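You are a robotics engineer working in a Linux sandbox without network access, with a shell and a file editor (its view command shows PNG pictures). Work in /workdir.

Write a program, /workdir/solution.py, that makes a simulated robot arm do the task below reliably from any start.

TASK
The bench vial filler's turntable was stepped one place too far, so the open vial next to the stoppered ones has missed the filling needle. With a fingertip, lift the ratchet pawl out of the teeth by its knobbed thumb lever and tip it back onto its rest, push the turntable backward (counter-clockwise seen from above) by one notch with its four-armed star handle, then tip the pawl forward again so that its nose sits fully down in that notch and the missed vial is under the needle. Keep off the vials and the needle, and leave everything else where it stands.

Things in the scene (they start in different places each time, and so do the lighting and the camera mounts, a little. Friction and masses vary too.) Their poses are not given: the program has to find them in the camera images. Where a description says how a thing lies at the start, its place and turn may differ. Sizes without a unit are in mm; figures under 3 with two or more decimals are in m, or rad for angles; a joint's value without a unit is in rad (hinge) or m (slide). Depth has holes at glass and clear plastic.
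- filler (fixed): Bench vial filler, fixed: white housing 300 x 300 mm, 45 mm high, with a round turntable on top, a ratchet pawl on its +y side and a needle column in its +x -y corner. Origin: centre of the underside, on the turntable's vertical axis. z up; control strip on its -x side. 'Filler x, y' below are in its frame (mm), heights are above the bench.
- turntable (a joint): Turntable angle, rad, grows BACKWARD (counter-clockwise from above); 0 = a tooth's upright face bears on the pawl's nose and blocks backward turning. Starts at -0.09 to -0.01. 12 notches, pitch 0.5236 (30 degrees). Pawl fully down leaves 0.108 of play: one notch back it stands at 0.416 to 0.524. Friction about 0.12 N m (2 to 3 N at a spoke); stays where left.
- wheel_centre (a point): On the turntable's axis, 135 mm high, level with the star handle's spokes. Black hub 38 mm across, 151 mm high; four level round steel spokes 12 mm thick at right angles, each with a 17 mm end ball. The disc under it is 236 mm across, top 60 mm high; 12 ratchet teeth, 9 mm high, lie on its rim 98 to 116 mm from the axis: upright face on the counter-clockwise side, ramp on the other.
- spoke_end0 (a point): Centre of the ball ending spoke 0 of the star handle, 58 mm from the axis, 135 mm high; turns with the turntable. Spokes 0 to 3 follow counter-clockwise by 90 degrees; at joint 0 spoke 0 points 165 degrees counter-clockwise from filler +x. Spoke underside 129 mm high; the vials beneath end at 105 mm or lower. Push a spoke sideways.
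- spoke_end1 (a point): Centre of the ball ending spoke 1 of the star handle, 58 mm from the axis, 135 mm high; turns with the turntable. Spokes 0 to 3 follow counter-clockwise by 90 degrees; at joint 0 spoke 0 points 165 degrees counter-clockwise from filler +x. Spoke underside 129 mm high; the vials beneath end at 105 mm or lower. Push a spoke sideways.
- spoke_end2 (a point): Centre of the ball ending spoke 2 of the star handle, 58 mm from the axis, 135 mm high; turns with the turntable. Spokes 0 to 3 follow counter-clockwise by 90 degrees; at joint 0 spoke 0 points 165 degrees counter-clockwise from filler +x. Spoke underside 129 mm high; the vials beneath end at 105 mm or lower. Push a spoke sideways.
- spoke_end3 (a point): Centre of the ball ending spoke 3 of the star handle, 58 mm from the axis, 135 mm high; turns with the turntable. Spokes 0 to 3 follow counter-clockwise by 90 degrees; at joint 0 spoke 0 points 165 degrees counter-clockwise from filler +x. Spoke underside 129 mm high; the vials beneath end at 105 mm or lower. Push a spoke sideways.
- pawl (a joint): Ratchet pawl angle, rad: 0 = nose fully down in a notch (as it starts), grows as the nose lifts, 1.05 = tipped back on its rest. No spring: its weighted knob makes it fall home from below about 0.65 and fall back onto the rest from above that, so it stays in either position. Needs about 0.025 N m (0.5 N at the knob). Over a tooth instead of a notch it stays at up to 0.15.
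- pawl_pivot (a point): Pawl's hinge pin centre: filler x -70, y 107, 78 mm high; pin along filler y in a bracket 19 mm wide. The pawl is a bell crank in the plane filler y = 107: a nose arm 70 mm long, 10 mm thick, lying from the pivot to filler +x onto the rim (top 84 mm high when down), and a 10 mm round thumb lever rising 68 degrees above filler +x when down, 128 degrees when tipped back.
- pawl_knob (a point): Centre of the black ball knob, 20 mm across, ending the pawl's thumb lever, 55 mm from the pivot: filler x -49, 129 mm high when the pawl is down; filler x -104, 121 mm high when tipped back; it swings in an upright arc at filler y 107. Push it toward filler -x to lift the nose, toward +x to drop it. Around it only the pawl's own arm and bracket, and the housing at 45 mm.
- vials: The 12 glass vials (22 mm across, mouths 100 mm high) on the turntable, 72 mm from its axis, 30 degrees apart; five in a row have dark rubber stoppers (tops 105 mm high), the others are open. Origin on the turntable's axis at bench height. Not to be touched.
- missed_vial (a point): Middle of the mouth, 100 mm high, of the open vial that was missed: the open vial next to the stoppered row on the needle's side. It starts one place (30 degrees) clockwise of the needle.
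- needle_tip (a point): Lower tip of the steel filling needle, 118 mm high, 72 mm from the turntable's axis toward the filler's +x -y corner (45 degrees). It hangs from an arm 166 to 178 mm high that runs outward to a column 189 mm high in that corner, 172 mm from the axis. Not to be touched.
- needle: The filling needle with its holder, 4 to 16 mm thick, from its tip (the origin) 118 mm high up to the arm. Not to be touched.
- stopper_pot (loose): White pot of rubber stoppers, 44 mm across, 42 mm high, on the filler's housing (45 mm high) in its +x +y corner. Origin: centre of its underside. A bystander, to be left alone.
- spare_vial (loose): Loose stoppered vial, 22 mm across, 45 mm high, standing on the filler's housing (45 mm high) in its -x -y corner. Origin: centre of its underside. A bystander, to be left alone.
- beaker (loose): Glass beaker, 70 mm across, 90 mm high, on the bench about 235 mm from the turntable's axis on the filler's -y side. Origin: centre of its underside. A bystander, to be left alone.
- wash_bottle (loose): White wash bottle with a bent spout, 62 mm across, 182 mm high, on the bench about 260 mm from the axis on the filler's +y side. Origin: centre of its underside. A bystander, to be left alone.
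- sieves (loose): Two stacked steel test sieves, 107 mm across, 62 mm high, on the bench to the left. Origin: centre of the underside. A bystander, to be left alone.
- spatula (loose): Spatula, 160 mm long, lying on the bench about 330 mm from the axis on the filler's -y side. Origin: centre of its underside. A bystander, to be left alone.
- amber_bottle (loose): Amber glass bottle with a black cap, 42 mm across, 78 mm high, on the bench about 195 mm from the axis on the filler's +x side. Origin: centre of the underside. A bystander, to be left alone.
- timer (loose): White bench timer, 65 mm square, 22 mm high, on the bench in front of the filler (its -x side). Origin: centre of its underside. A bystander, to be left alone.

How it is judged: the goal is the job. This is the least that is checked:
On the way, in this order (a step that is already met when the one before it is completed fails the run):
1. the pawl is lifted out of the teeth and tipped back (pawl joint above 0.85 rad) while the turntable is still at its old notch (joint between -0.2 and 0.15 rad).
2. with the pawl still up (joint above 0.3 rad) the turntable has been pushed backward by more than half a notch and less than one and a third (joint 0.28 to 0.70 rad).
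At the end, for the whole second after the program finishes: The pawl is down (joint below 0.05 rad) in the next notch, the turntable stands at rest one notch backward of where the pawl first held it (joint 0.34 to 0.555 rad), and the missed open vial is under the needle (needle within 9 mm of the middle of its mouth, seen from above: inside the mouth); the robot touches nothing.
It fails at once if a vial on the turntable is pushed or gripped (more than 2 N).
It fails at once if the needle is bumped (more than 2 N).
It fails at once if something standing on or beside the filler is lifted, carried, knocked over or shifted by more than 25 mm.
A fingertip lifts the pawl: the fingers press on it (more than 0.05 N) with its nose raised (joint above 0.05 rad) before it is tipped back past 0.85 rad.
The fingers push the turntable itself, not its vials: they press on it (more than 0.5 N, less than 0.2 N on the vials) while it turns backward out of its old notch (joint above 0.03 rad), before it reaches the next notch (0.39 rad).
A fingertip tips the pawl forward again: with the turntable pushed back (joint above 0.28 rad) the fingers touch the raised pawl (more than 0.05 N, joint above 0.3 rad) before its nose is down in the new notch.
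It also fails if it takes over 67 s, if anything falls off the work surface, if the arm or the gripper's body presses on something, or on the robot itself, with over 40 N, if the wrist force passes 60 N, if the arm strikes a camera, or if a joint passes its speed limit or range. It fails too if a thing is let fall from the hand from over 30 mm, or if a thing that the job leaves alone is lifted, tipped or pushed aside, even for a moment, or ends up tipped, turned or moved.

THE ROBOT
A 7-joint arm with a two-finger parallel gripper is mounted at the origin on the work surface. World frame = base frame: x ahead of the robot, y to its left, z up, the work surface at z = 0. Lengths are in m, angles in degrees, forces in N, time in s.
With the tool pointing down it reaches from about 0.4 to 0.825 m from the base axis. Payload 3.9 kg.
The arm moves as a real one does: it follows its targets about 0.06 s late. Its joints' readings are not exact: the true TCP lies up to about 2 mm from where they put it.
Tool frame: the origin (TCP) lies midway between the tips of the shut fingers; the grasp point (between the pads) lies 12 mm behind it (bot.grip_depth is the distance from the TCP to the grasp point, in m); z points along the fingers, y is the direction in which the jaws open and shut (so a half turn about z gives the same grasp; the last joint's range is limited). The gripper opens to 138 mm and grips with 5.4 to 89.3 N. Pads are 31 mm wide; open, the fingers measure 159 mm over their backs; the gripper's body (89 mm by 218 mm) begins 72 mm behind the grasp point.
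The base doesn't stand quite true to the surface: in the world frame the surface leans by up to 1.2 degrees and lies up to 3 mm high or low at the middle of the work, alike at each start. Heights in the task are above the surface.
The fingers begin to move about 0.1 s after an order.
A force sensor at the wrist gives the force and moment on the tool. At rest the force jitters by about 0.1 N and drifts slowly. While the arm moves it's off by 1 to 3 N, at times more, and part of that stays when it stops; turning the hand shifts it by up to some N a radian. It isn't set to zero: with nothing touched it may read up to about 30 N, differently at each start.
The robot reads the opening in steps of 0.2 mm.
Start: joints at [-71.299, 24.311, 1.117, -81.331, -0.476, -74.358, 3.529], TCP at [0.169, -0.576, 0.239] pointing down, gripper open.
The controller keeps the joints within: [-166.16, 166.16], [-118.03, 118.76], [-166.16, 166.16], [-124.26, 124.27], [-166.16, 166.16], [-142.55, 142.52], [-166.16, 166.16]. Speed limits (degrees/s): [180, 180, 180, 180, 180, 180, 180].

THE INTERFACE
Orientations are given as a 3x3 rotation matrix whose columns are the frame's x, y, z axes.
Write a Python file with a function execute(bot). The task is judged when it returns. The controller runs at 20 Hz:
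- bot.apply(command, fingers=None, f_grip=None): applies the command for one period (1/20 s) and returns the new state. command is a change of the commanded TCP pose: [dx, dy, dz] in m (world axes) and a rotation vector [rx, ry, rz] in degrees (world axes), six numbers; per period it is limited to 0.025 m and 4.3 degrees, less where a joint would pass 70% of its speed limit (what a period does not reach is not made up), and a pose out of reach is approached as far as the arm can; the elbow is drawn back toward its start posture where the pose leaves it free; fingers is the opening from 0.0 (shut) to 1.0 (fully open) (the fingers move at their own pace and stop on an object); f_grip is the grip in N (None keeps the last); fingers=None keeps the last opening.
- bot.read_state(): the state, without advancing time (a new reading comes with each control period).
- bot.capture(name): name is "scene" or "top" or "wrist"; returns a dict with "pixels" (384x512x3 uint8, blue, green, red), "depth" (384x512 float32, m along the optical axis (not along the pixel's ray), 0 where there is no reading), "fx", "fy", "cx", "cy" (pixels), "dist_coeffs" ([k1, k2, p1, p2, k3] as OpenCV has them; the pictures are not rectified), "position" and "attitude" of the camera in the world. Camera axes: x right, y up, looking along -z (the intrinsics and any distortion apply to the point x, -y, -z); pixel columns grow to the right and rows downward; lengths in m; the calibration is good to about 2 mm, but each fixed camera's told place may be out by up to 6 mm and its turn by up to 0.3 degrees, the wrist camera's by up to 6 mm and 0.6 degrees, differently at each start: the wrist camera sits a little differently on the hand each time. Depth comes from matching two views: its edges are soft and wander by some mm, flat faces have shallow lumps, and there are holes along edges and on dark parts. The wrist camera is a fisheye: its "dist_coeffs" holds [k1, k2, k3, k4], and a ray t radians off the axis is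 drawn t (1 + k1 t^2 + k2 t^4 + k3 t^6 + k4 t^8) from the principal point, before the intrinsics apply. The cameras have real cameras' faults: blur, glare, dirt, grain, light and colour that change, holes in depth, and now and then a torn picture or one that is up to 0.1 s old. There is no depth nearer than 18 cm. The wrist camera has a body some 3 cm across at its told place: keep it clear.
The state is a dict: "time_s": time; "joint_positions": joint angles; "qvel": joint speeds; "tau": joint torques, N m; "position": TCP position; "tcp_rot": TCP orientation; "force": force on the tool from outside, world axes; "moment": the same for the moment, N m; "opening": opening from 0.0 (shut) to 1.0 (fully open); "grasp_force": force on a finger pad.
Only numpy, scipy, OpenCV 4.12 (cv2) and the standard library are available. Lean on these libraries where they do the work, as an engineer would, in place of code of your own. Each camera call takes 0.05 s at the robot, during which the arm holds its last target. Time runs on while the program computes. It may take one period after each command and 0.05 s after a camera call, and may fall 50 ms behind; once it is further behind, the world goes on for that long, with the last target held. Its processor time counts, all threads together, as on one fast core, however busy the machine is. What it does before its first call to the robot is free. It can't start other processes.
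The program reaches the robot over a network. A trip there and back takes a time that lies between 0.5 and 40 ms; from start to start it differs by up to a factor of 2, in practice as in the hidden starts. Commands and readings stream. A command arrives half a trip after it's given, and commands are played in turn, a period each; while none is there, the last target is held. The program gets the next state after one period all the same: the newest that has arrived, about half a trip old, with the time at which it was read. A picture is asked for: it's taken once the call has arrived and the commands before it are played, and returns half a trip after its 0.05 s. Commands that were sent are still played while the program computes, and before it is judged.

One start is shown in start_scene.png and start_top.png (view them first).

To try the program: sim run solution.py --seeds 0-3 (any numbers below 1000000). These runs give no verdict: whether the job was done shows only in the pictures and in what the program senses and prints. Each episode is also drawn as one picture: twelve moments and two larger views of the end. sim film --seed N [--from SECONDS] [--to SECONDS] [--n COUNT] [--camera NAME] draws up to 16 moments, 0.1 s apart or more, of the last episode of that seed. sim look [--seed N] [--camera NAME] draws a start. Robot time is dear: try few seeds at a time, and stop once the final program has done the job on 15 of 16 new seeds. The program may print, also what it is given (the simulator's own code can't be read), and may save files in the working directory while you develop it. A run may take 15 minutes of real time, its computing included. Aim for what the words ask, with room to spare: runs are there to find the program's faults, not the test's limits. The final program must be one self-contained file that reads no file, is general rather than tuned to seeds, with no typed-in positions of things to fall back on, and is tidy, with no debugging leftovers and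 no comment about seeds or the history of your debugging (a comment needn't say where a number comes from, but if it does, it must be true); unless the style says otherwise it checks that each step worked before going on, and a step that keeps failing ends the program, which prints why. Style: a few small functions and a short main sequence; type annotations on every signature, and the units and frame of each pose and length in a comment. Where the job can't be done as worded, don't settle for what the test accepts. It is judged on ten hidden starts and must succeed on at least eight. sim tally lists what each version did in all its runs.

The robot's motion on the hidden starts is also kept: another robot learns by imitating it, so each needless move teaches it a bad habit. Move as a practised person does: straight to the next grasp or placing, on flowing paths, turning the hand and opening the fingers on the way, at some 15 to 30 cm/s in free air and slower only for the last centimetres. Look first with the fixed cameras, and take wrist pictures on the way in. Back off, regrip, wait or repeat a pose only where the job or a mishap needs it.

View /workdir/start_scene.png

View /workdir/start_top.png

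```bash
cd /workdir; ls -la; sim --help; sim run --help; sim look --help; sim film --help; nproc; python3 -V; python3 -c "import matplotlib"
```

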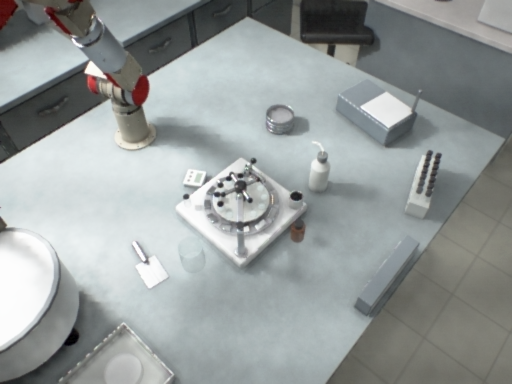

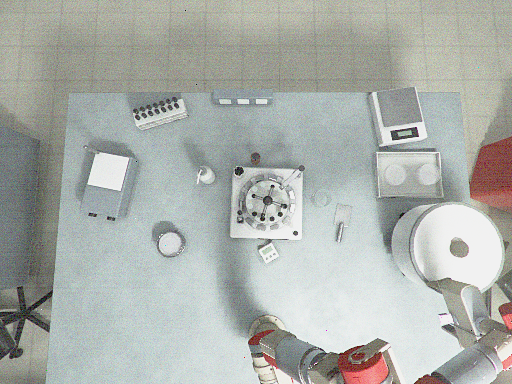

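```text
total 668
drwxr-xr-x  3 agent agent   4096 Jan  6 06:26 .
drwxr-xr-x 23 root  root    4096 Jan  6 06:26 ..
drwxr-xr-x  2 agent agent   4096 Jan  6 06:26 pics
-rw-r--r--  1 agent agent 227488 Jan  1  1970 start_scene.png
-rw-r--r--  1 agent agent 441447 Jan  1  1970 start_top.png
usage: sim [-h] {run,look,film,tally} ...

positional arguments:
  {run,look,film,tally}

options:
  -h, --help            show this help message and exit
usage: sim run [-h] [--seeds SEEDS] [--film] program

positional arguments:
  program

options:
  -h, --help     show this help message and exit
  --seeds SEEDS
  --film
usage: sim look [-h] [--seed SEED] [--camera CAMERA]

options:
  -h, --help       show this help message and exit
  --seed SEED
  --camera CAMERA
usage: sim film [-h] [--seed SEED] [--from START] [--to STOP] [--n N]
                [--camera CAMERA]

options:
  -h, --help       show this help message and exit
  --seed SEED
  --from START
  --to STOP
  --n N
  --camera CAMERA
4
Python 3.13.15
Traceback (most recent call last):
  File "<string>", line 1, in <module>
    import matplotlib
ModuleNotFoundError: No module named 'matplotlib'
```

```bash
cd /workdir; mkdir -p data; cat > grab.py <<'E'
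import pickle, numpy as np, time, os
def execute(bot):
    s=bot.read_state(); print(s, bot.grip_depth, [a for a in dir(bot) if not a.startswith('_')])
    out={'state':s}
    for n in ['scene','top','wrist','scene','top']:
        c=bot.capture(n); out.setdefault(n,[]).append(c)
        print(n,{k:v for k,v in c.items() if k not in('pixels','depth')})
    i=len(os.listdir('data'))
    pickle.dump(out,open(f'data/g{i}_{os.getpid()}.pkl','wb'))
E
sim run grab.py --seeds 0-2; ls data pics; sim look --seed 1 --camera wrist
```

```text
seed 0: ran (1.64 s)
  peaks (forces smoothed over 0.04 s; joint_speed as a share of its limit): {'wrist_N': 0.08, 'joint_speed': 0.0}
  printed:
    {'time_s': 0.0, 'joint_positions': array([-71.23389237,  24.79553289,   1.4703679 , -81.35252005,
            -0.25283177, -74.21007525,   3.58527824]), 'qvel': array([-0.09178161, -0.03080735, -0.06364906,  0.1419945 ,  0.04523582,
            0.09069367,  0.01914848]), 'tau': array([  0.59430693, -25.25884891,  -1.21028539,  19.46872111,
            -0.66954019,   0.12374179,   0.0471259 ]), 'position': array([ 0.17402226, -0.57525387,  0.23292517]), 'tcp_rot': array([[ 0.28548611, -0.95837444,  0.00401403],
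           [-0.95836073, -0.28544857,  0.00798863],
           [-0.0065103 , -0.00612753, -0.99996003]]), 'force': array([  7.09983082,  13.8940521 , -23.28836791]), 'moment': array([ 0.4606665 , -0.01776204,  0.12713614]), 'grasp_force': 0.0, 'opening': 0.9997819450501526} 0.0115 ['PlanningError', 'apply', 'capture', 'grip_depth', 'read_state']
    scene {'fx': 428.408, 'fy': 428.408, 'cx': 255.5, 'cy': 191.5, 'dist_coeffs': array([0., 0., 0., 0., 0.]), 'position': array([ 1.10029773, -0.57518043,  1.15789401]), 'attitude': array([[ 0.76088674, -0.51766116,  0.3912522 ],
           [ 0.64887528,  0.60375343, -0.46307955],
           [ 0.00349844,  0.60622497,  0.79528551]])}
    top {'fx': 293.08000000000004, 'fy': 293.168, 'cx': 257.48400000000004, 'cy': 186.324, 'dist_coeffs': array([-0.0326 ,  0.03686, -0.00016, -0.00024, -0.01284]), 'position': array([0.4529429 , 0.01922543, 1.2353969 ]), 'attitude': array([[-0.00734207,  0.99244216, -0.12249352],
           [-0.99994982, -0.00812158, -0.00586561],
           [-0.00681612,  0.12244431,  0.99245198]])}
    wrist {'fx': 122.0, 'fy': 121.75999999999999, 'cx': 256.3, 'cy': 189.62, 'dist_coeffs': array([ 0.1013, -0.0175,  0.    ,  0.    ]), 'position': array([ 0.21015407, -0.65065703,  0.41104405]), 'attitude': array([[-0.95879651,  0.27422161,  0.07424118],
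           [-0.28401892, -0.91923849, -0.27264235],
           [-0.00651907, -0.28249443,  0.95924679]])}
    scene {'fx': 428.408, 'fy': 428.408, 'cx': 255.5, 'cy': 191.5, 'dist_coeffs': array([0., 0., 0., 0., 0.]), 'position': array([ 1.10029773, -0.57518043,  1.15789401]), 'attitude': array([[ 0.76088674, -0.51766116,  0.3912522 ],
           [ 0.64887528,  0.60375343, -0.46307955],
           [ 0.00349844,  0.60622497,  0.79528551]])}
    top {'fx': 293.08000000000004, 'fy': 293.168, 'cx': 257.48400000000004, 'cy': 186.324, 'dist_coeffs': array([-0.0326 ,  0.03686, -0.00016, -0.00024, -0.01284]), 'position': array([0.4529429 , 0.01922543, 1.2353969 ]), 'attitude': array([[-0.00734207,  0.99244216, -0.12249352],
           [-0.99994982, -0.00812158, -0.00586561],
           [-0.00681612,  0.12244431,  0.99245198]])}
seed 1: ran (1.62 s)
  peaks (forces smoothed over 0.04 s; joint_speed as a share of its limit): {'wrist_N': 0.07, 'joint_speed': 0.0}
  printed:
    {'time_s': 0.0, 'joint_positions': array([-71.24247376,  24.795775  ,   1.46983883, -81.35295843,
            -0.2527017 , -74.20945199,   3.5586222 ]), 'qvel': array([-0.07085394, -0.01621168,  0.04910454,  0.17512869,  0.06768019,
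            0.0630322 ,  0.03530914]), 'tau': array([  0.60087151, -25.21398295,  -1.1885375 ,  19.52296912,
            -0.62998126,   0.1414884 ,   0.04599221]), 'position': array([ 0.17393191, -0.5752808 ,  0.23291989]), 'tcp_rot': array([[ 0.28577979, -0.95828691,  0.00401344],
           [-0.95827321, -0.28574225,  0.00798848],
           [-0.00650845, -0.00612892, -0.99996004]]), 'force': array([  2.13761959, -13.06865832,  -6.0004464 ]), 'moment': array([ 0.03573639, -0.02261032,  0.03893128]), 'grasp_force': 0.0, 'opening': 0.9997819450501526} 0.0115 ['PlanningError', 'apply', 'capture', 'grip_depth', 'read_state']
    scene {'fx': 428.408, 'fy': 428.408, 'cx': 255.5, 'cy': 191.5, 'dist_coeffs': array([0., 0., 0., 0., 0.]), 'position': array([ 1.10292099, -0.59625697,  1.11932124]), 'attitude': array([[ 0.77109458, -0.49906128,  0.39541242],
           [ 0.636658  ,  0.59561501, -0.48980541],
           [ 0.00892934,  0.62942878,  0.77700687]])}
    top {'fx': 293.08000000000004, 'fy': 293.168, 'cx': 257.48400000000004, 'cy': 186.324, 'dist_coeffs': array([-0.0326 ,  0.03686, -0.00016, -0.00024, -0.01284]), 'position': array([0.4355304 , 0.02961264, 1.25662538]), 'attitude': array([[-0.02004788,  0.99110625, -0.13155409],
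           [-0.999725  , -0.02147317, -0.00942442],
           [-0.01216549,  0.13132897,  0.99126419]])}
    wrist {'fx': 122.0, 'fy': 121.75999999999999, 'cx': 256.3, 'cy': 189.62, 'dist_coeffs': array([ 0.1013, -0.0175,  0.    ,  0.    ]), 'position': array([ 0.21008506, -0.65067334,  0.41104348]), 'attitude': array([[-0.95871331,  0.27449134,  0.07431887],
           [-0.28429961, -0.91915849, -0.27261952],
           [-0.00652088, -0.28249279,  0.95924726]])}
    scene {'fx': 428.408, 'fy': 428.408, 'cx': 255.5, 'cy': 191.5, 'dist_coeffs': array([0., 0., 0., 0., 0.]), 'position': array([ 1.10292099, -0.59625697,  1.11932124]), 'attitude': array([[ 0.77109458, -0.49906128,  0.39541242],
           [ 0.636658  ,  0.59561501, -0.48980541],
           [ 0.00892934,  0.62942878,  0.77700687]])}
    top {'fx': 293.08000000000004, 'fy': 293.168, 'cx': 257.48400000000004, 'cy': 186.324, 'dist_coeffs': array([-0.0326 ,  0.03686, -0.00016, -0.00024, -0.01284]), 'position': array([0.4355304 , 0.02961264, 1.25662538]), 'attitude': array([[-0.02004788,  0.99110625, -0.13155409],
           [-0.999725  , -0.02147317, -0.00942442],
           [-0.01216549,  0.13132897,  0.99126419]])}
seed 2: ran (1.63 s)
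  peaks (forces smoothed over 0.04 s; joint_speed as a share of its limit): {'wrist_N': 0.08, 'joint_speed': 0.0}
  printed:
    {'time_s': 0.0, 'joint_positions': array([-71.23110636,  24.79585021,   1.47012599, -81.35252619,
            -0.25316734, -74.20885818,   3.59168663]), 'qvel': array([-0.01239167,  0.00701324,  0.01236052,  0.08885374,  0.04575575,
            0.04096104,  0.01182354]), 'tau': array([ 5.93460742e-01, -2.52552293e+01, -1.25582046e+00,  1.94674325e+01,
           -6.56862647e-01,  1.26670209e-01, -1.37952049e-03]), 'position': array([ 0.17404865, -0.57525335,  0.23292213]), 'tcp_rot': array([[ 0.28542327, -0.95839317,  0.00401221],
           [-0.95837956, -0.28538584,  0.0079717 ],
           [-0.006495  , -0.00612053, -0.99996018]]), 'force': array([ -0.5286172 ,  -5.12545409, -19.93835756]), 'moment': array([ 0.10160907, -0.29805301,  0.07209061]), 'grasp_force': 0.0, 'opening': 0.9997819450501526} 0.0115 ['PlanningError', 'apply', 'capture', 'grip_depth', 'read_state']
    scene {'fx': 428.408, 'fy': 428.408, 'cx': 255.5, 'cy': 191.5, 'dist_coeffs': array([0., 0., 0., 0., 0.]), 'position': array([ 1.11954304, -0.56889864,  1.14363251]), 'attitude': array([[ 0.76090465, -0.51196324,  0.3986449 ],
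           [ 0.64876558,  0.61095942, -0.45368691],
           [-0.01128484,  0.60383957,  0.79702599]])}
    top {'fx': 293.08000000000004, 'fy': 293.168, 'cx': 257.48400000000004, 'cy': 186.324, 'dist_coeffs': array([-0.0326 ,  0.03686, -0.00016, -0.00024, -0.01284]), 'position': array([0.4469835 , 0.04652098, 1.26203259]), 'attitude': array([[ 0.01460382,  0.99179081, -0.12703429],
           [-0.99973319,  0.0167571 ,  0.0158982 ],
           [ 0.01789642,  0.12676822,  0.99177091]])}
    wrist {'fx': 122.0, 'fy': 121.75999999999999, 'cx': 256.3, 'cy': 189.62, 'dist_coeffs': array([ 0.1013, -0.0175,  0.    ,  0.    ]), 'position': array([ 0.21016314, -0.65065514,  0.41104644]), 'attitude': array([[-0.95882056,  0.27414344,  0.07421933],
           [-0.28393776, -0.91926174, -0.27264851],
           [-0.00651781, -0.28249467,  0.95924673]])}
    scene {'fx': 428.408, 'fy': 428.408, 'cx': 255.5, 'cy': 191.5, 'dist_coeffs': array([0., 0., 0., 0., 0.]), 'position': array([ 1.11954304, -0.56889864,  1.14363251]), 'attitude': array([[ 0.76090465, -0.51196324,  0.3986449 ],
           [ 0.64876558,  0.61095942, -0.45368691],
           [-0.01128484,  0.60383957,  0.79702599]])}
    top {'fx': 293.08000000000004, 'fy': 293.168, 'cx': 257.48400000000004, 'cy': 186.324, 'dist_coeffs': array([-0.0326 ,  0.03686, -0.00016, -0.00024, -0.01284]), 'position': array([0.4469835 , 0.04652098, 1.26203259]), 'attitude': array([[ 0.01460382,  0.99179081, -0.12703429],
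           [-0.99973319,  0.0167571 ,  0.0158982 ],
           [ 0.01789642,  0.12676822,  0.99177091]])}
3 run
data:
g0_870.pkl
g1_871.pkl
g2_869.pkl

pics:
picture: /workdir/pics/look_1.png
```

```bash
cd /workdir; cat > v1.py <<'E'
import pickle,glob,cv2,numpy as np
rows=[]
for f in sorted(glob.glob('data/g*.pkl')):
    d=pickle.load(open(f,'rb'))
    r=[]
    for n,(x,y,w) in (('top',(200,140,140)),('scene',(165,130,160))):
        c=d[n][0]
        r.append(cv2.resize(c['pixels'][y:y+w,x:x+w],(480,480),interpolation=cv2.INTER_CUBIC))
        D=c['depth']; v,u=np.mgrid[:384,:512]
        P=np.stack([(u-c['cx'])/c['fx']*D,-(v-c['cy'])/c['fy']*D,-D],-1)@c['attitude'].T+c['position']
        h=cv2.applyColorMap(np.clip((P[...,2]+.02)/.2*255,0,255).astype('u1'),cv2.COLORMAP_TURBO);h[D==0]=0
        r.append(cv2.resize(h[y:y+w,x:x+w],(480,480),interpolation=cv2.INTER_NEAREST))
    rows.append(np.hstack(r))
cv2.imwrite('a.png',np.vstack(rows))
E
python3 v1.py
```

View /workdir/a.png

View /workdir/pics/look_1.png

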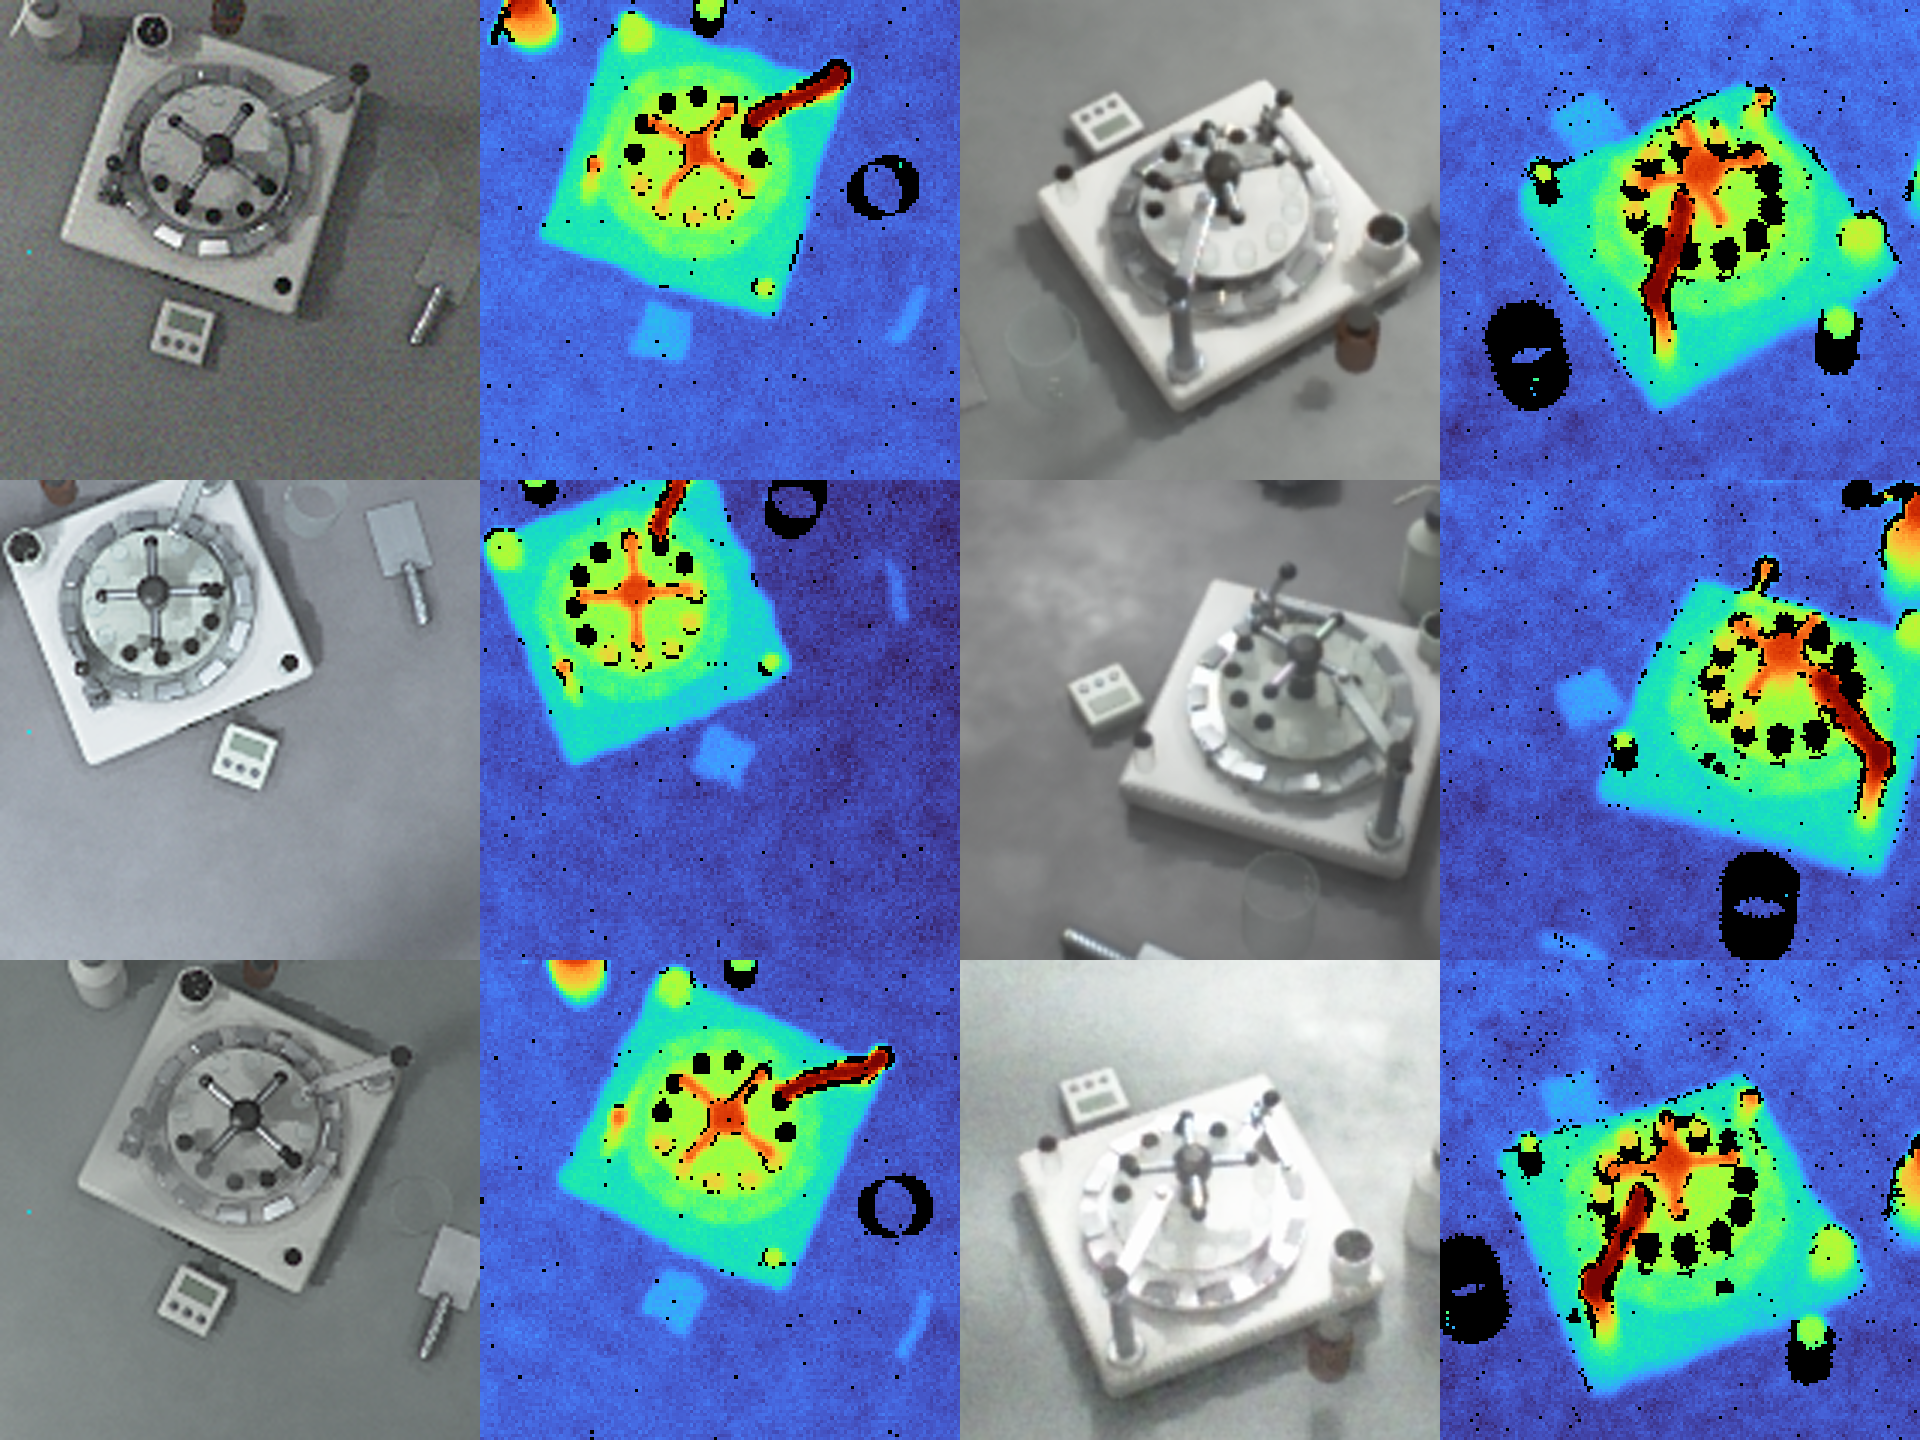

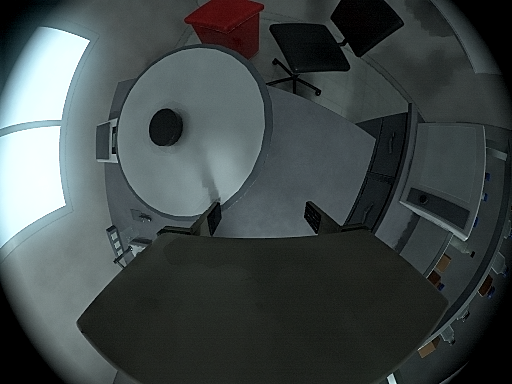

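```bash
cd /workdir; cat > lib0.py <<'E'
import numpy as np, cv2
from scipy.optimize import least_squares
from scipy.spatial.transform import Rotation as Rot
def cloud(c,fish=False):
    v,u=np.nonzero(c['depth']>0); d=c['depth'][v,u]
    K=np.array([[c['fx'],0,c['cx']],[0,c['fy'],c['cy']],[0,0,1.]])
    px=np.stack([u,v],1).astype(np.float64)[:,None]
    n=(cv2.fisheye.undistortPoints(px,K,np.asarray(c['dist_coeffs'])[:4]) if fish else cv2.undistortPoints(px,K,c['dist_coeffs']))[:,0]
    return np.stack([n[:,0]*d,-n[:,1]*d,-d],1)@c['attitude'].T+c['position']
def plane(P):
    Q=P[(P[:,0]>.2)&(P[:,0]<.9)&(abs(P[:,1])<.5)]
    co=np.zeros(3)
    for t in (.025,.01,.005,.004):
        A=np.c_[Q[:,:2],np.ones(len(Q))]; m=abs(Q[:,2]-A@co)<t
        co=np.linalg.lstsq(A[m],Q[m,2],rcond=None)[0]
    return co
def coarse(P):
    co=plane(P); h=P[:,2]-P[:,:2]@co[:2]-co[2]
    g=.006; m=(abs(h-.045)<.008)&(P[:,0]>.1)&(P[:,0]<1.1)&(abs(P[:,1])<.6)
    im=np.zeros((170,202),'f4'); ij=((P[m,:2]-[.1,-.6])/g).astype(int); im[ij[:,0],ij[:,1]]=1
    a,b=np.mgrid[-30:31,-30:31]*g; r=np.hypot(a,b); k=((r>.12)&(r<.15))*1.-(r<.11)*.3
    s=cv2.filter2D(im,-1,k); i=np.unravel_index(s.argmax(),s.shape); c=(np.array(i)+.5)*g+[.1,-.6]
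    d=P[:,:2]-c; r=np.hypot(*d.T)
    q=d[(abs(h-.045)<.008)&(r>.155)&(r<.21)]; y4=np.angle(-np.mean(np.exp(4j*np.arctan2(q[:,1],q[:,0]))))/4
    q=d[(h>.16)&(h<.2)&(r>.06)&(r<.18)]; yn=np.angle(np.mean(q[:,0]+1j*q[:,1]))+np.pi/4
    return c,y4+np.round((yn-y4)/(np.pi/2))*np.pi/2,co
E
cat > v2.py <<'E'
from lib0 import *
import pickle,glob
for f in sorted(glob.glob('data/g*.pkl')):
    d=pickle.load(open(f,'rb'))
    for n in('top','scene'):
        for c in d[n]:
            P=cloud(c); ce,y,co=coarse(P); print(n,ce,np.degrees(y),np.degrees(co[:2]),co@[.6,0,1])
    P=cloud(d['top'][0]);ce,y,co=coarse(P);h=P[:,2]-P[:,:2]@co[:2]-co[2]; r=np.hypot(*(P[:,:2]-ce).T)
    print([int(1e3*np.median(h[(r>a)&(r<a+.006)])) for a in np.arange(0,.16,.006)])
    im=np.zeros((300,450,3),'u1'); P=np.vstack([P,cloud(d['scene'][0])]); P=P[np.argsort(P[:,2])];P=P[P[:,2]<.35]
    ij=((P[:,:2]-[-.1,-1])/.0045).astype(int); m=(ij>=0).all(1)&(ij<[300,450]).all(1)
    im[ij[m,0],ij[m,1]]=cv2.applyColorMap(np.clip(P[m,2]/.3*255,0,255).astype('u1')[:,None],cv2.COLORMAP_TURBO)[:,0]
    cv2.imwrite(f'h{f[6]}.png',cv2.resize(im[::-1,::-1],None,fx=1.5,fy=1.5))
    m=(P[:,1]<-.5)&(P[:,0]>.3)&(P[:,0]<.45)&(P[:,1]>-.62); print('drum',np.percentile(P[m,2],[50,90,99]))
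cv2.imwrite('a.png',np.vstack([cv2.imread(f'h{i}.png') for i in range(3)]))
E
python3 v2.py
```

View /workdir/a.png

```text
top [0.601 0.009] -18.00662867170652 [-0.09486312  0.49910454] 0.0030631500641185314
top [0.601 0.009] -17.925625951404168 [-0.0699538   0.48764493] 0.003063879203942063
scene [0.589 0.015] -18.43512151638614 [-0.24125227  0.78547727] 0.002345108977643947
scene [0.589 0.015] -17.449013733871002 [-0.23982558  0.84094436] 0.0023517954976116657
[149, 148, 135, 95, 86, 82, 81, 81, 80, 81, 82, 92, 85, 79, 69, 63, 63, 63, 62, 55, 47, 45, 44, 44, 44, 42, 40]
drum [0.22983147 0.23387708 0.23665486]
top [0.637 0.093] 20.873353738277615 [-0.30851926  0.79492039] -0.0048690624110442815
top [0.643 0.093] 20.62695324118396 [-0.30806478  0.77905752] -0.004950490737747231
scene [0.643 0.087] 20.7455035087061 [-0.17350293  0.67648383] -0.0006169800169613787
scene [0.643 0.087] 21.289519355980214 [-0.161688    0.66761372] -0.0005828324000889263
[151, 151, 135, 120, 97, 90, 83, 80, 81, 81, 84, 88, 86, 78, 70, 63, 63, 63, 62, 55, 47, 46, 45, 44, 43, 42, 40]
drum [0.22555651 0.22963283 0.23218193]
top [ 0.595 -0.021] -26.725402704051813 [-0.30407779  0.59507114] 0.0007659420942805048
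top [ 0.589 -0.021] -26.46883487871593 [-0.29095414  0.59176886] 0.0008849881210332218
scene [ 0.577 -0.021] -26.312984816645837 [-0.52429403  0.68941434] -0.00037215811116804616
scene [ 0.577 -0.021] -26.778929890104486 [-0.55343412  0.6969705 ] -0.00036145706570893214
[150, 149, 141, 127, 94, 83, 81, 79, 79, 80, 82, 87, 84, 78, 69, 63, 62, 62, 61, 55, 47, 45, 45, 44, 43, 42, 38]
drum [0.22966652 0.23300935 0.23536389]
```

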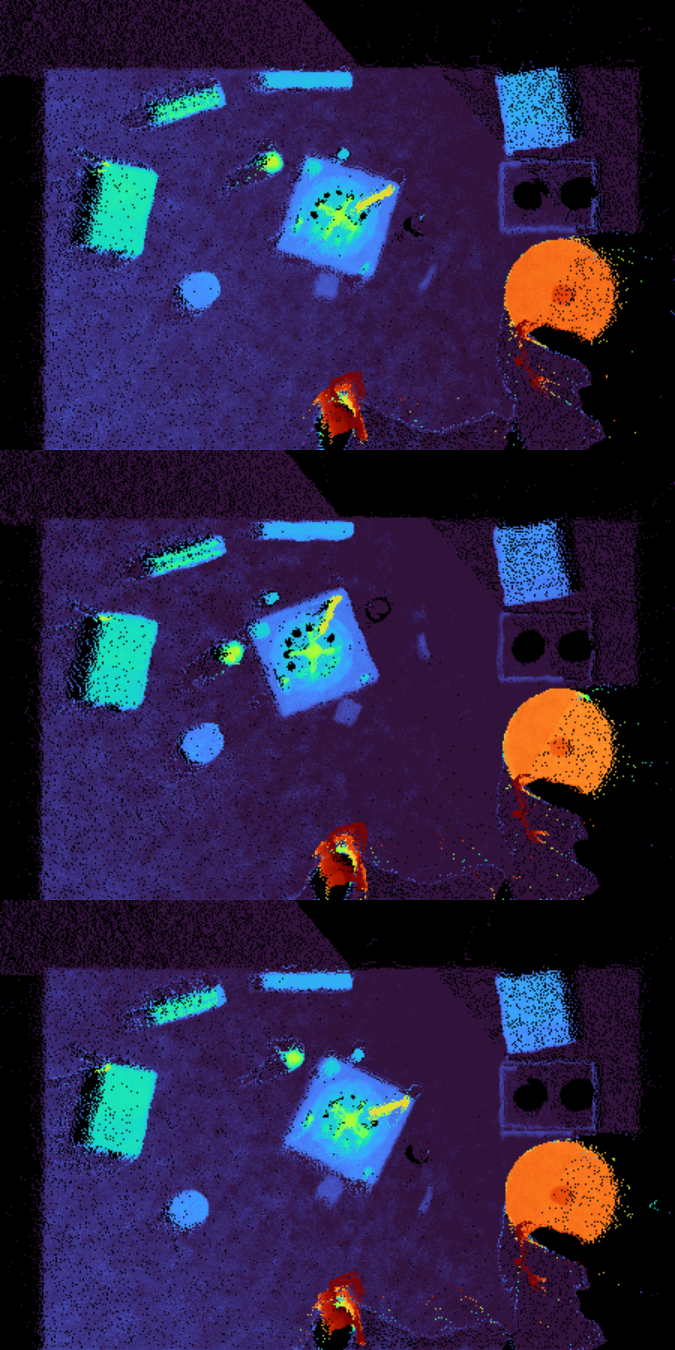

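```bash
cd /workdir; (cat lib0.py; cat <<'E'
import pickle,os
def execute(bot):
    s=bot.read_state(); out={'log':[],'pics':[]}
    for n in('top','scene'): out[n]=bot.capture(n)
    c,yaw,co=coarse(cloud(out['top'])); out['f']=(c,yaw,co)
    F=Rot.from_euler('z',yaw); o=np.r_[c,co@np.r_[c,1]]
    W=lambda p:o+F.apply(p)
    R=F*Rot.from_matrix(np.array([[0,-1,0],[-1,0,0],[0,0,-1.]]))
    cur=[s['position'].copy(),Rot.from_matrix(s['tcp_rot'])]
    def step(p,r):
        st=bot.apply(np.r_[p-cur[0],(r*cur[1].inv()).as_rotvec(degrees=True)],fingers=0.,f_grip=20); cur[:]=p,r
        out['log'].append((p,r.as_matrix(),st))
    def go(p,r,T,via=None):
        p0,r0=cur; n=int(T*20); via=(p0+p)/2 if via is None else via
        for i in range(1,n+1):
            t=i/n; u=t*t*(3-2*t)
            step((1-u)**2*p0+2*u*(1-u)*via+u*u*p,Rot.from_rotvec((r*r0.inv()).as_rotvec()*u)*r0)
    def snap(names=('wrist',)):
        for i in range(8): step(*cur)
        out['pics'].append((bot.read_state(),{n:bot.capture(n) for n in names}))
    go(W([-.05,0,.27]),R,3.5,np.array([.4,-.35,.38])); snap()
    go(W([-.02,.107,.22]),R,1); snap()
    go(W([-.01,.107,.17]),R,1); snap(('wrist','scene','top'))
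    go(W([-.01,.107,.125]),R,1); snap(('wrist','scene','top'))
    go(W([-.01,.107,.17]),R,1)
    go(W([.05,.06,.17]),R,1); snap(('wrist','scene','top'))
    go(W([-.05,.15,.25]),R*Rot.from_euler('z',-90,degrees=True),2); snap(('wrist','scene','top'))
    pickle.dump(out,open(f'data/p_{int(np.degrees(yaw))}.pkl','wb'))
E
) > probe.py; sim run probe.py --seeds 1-2; ls data pics
```

```text
seed 1: ran (15.25 s)
  peaks (forces smoothed over 0.04 s; joint_speed as a share of its limit): {'wrist_N': 3.23, 'joint_speed': 0.33}
seed 2: ran (15.26 s)
  peaks (forces smoothed over 0.04 s; joint_speed as a share of its limit): {'wrist_N': 3.44, 'joint_speed': 0.31}
seed 1 drawn, picture: /workdir/pics/film_5_1.png
seed 2 drawn, picture: /workdir/pics/film_5_2.png
2 run
data:
g0_870.pkl
g1_871.pkl
g2_869.pkl
p_-17.pkl
p_20.pkl

pics:
film_5_1.png
film_5_2.png
look_1.png
```

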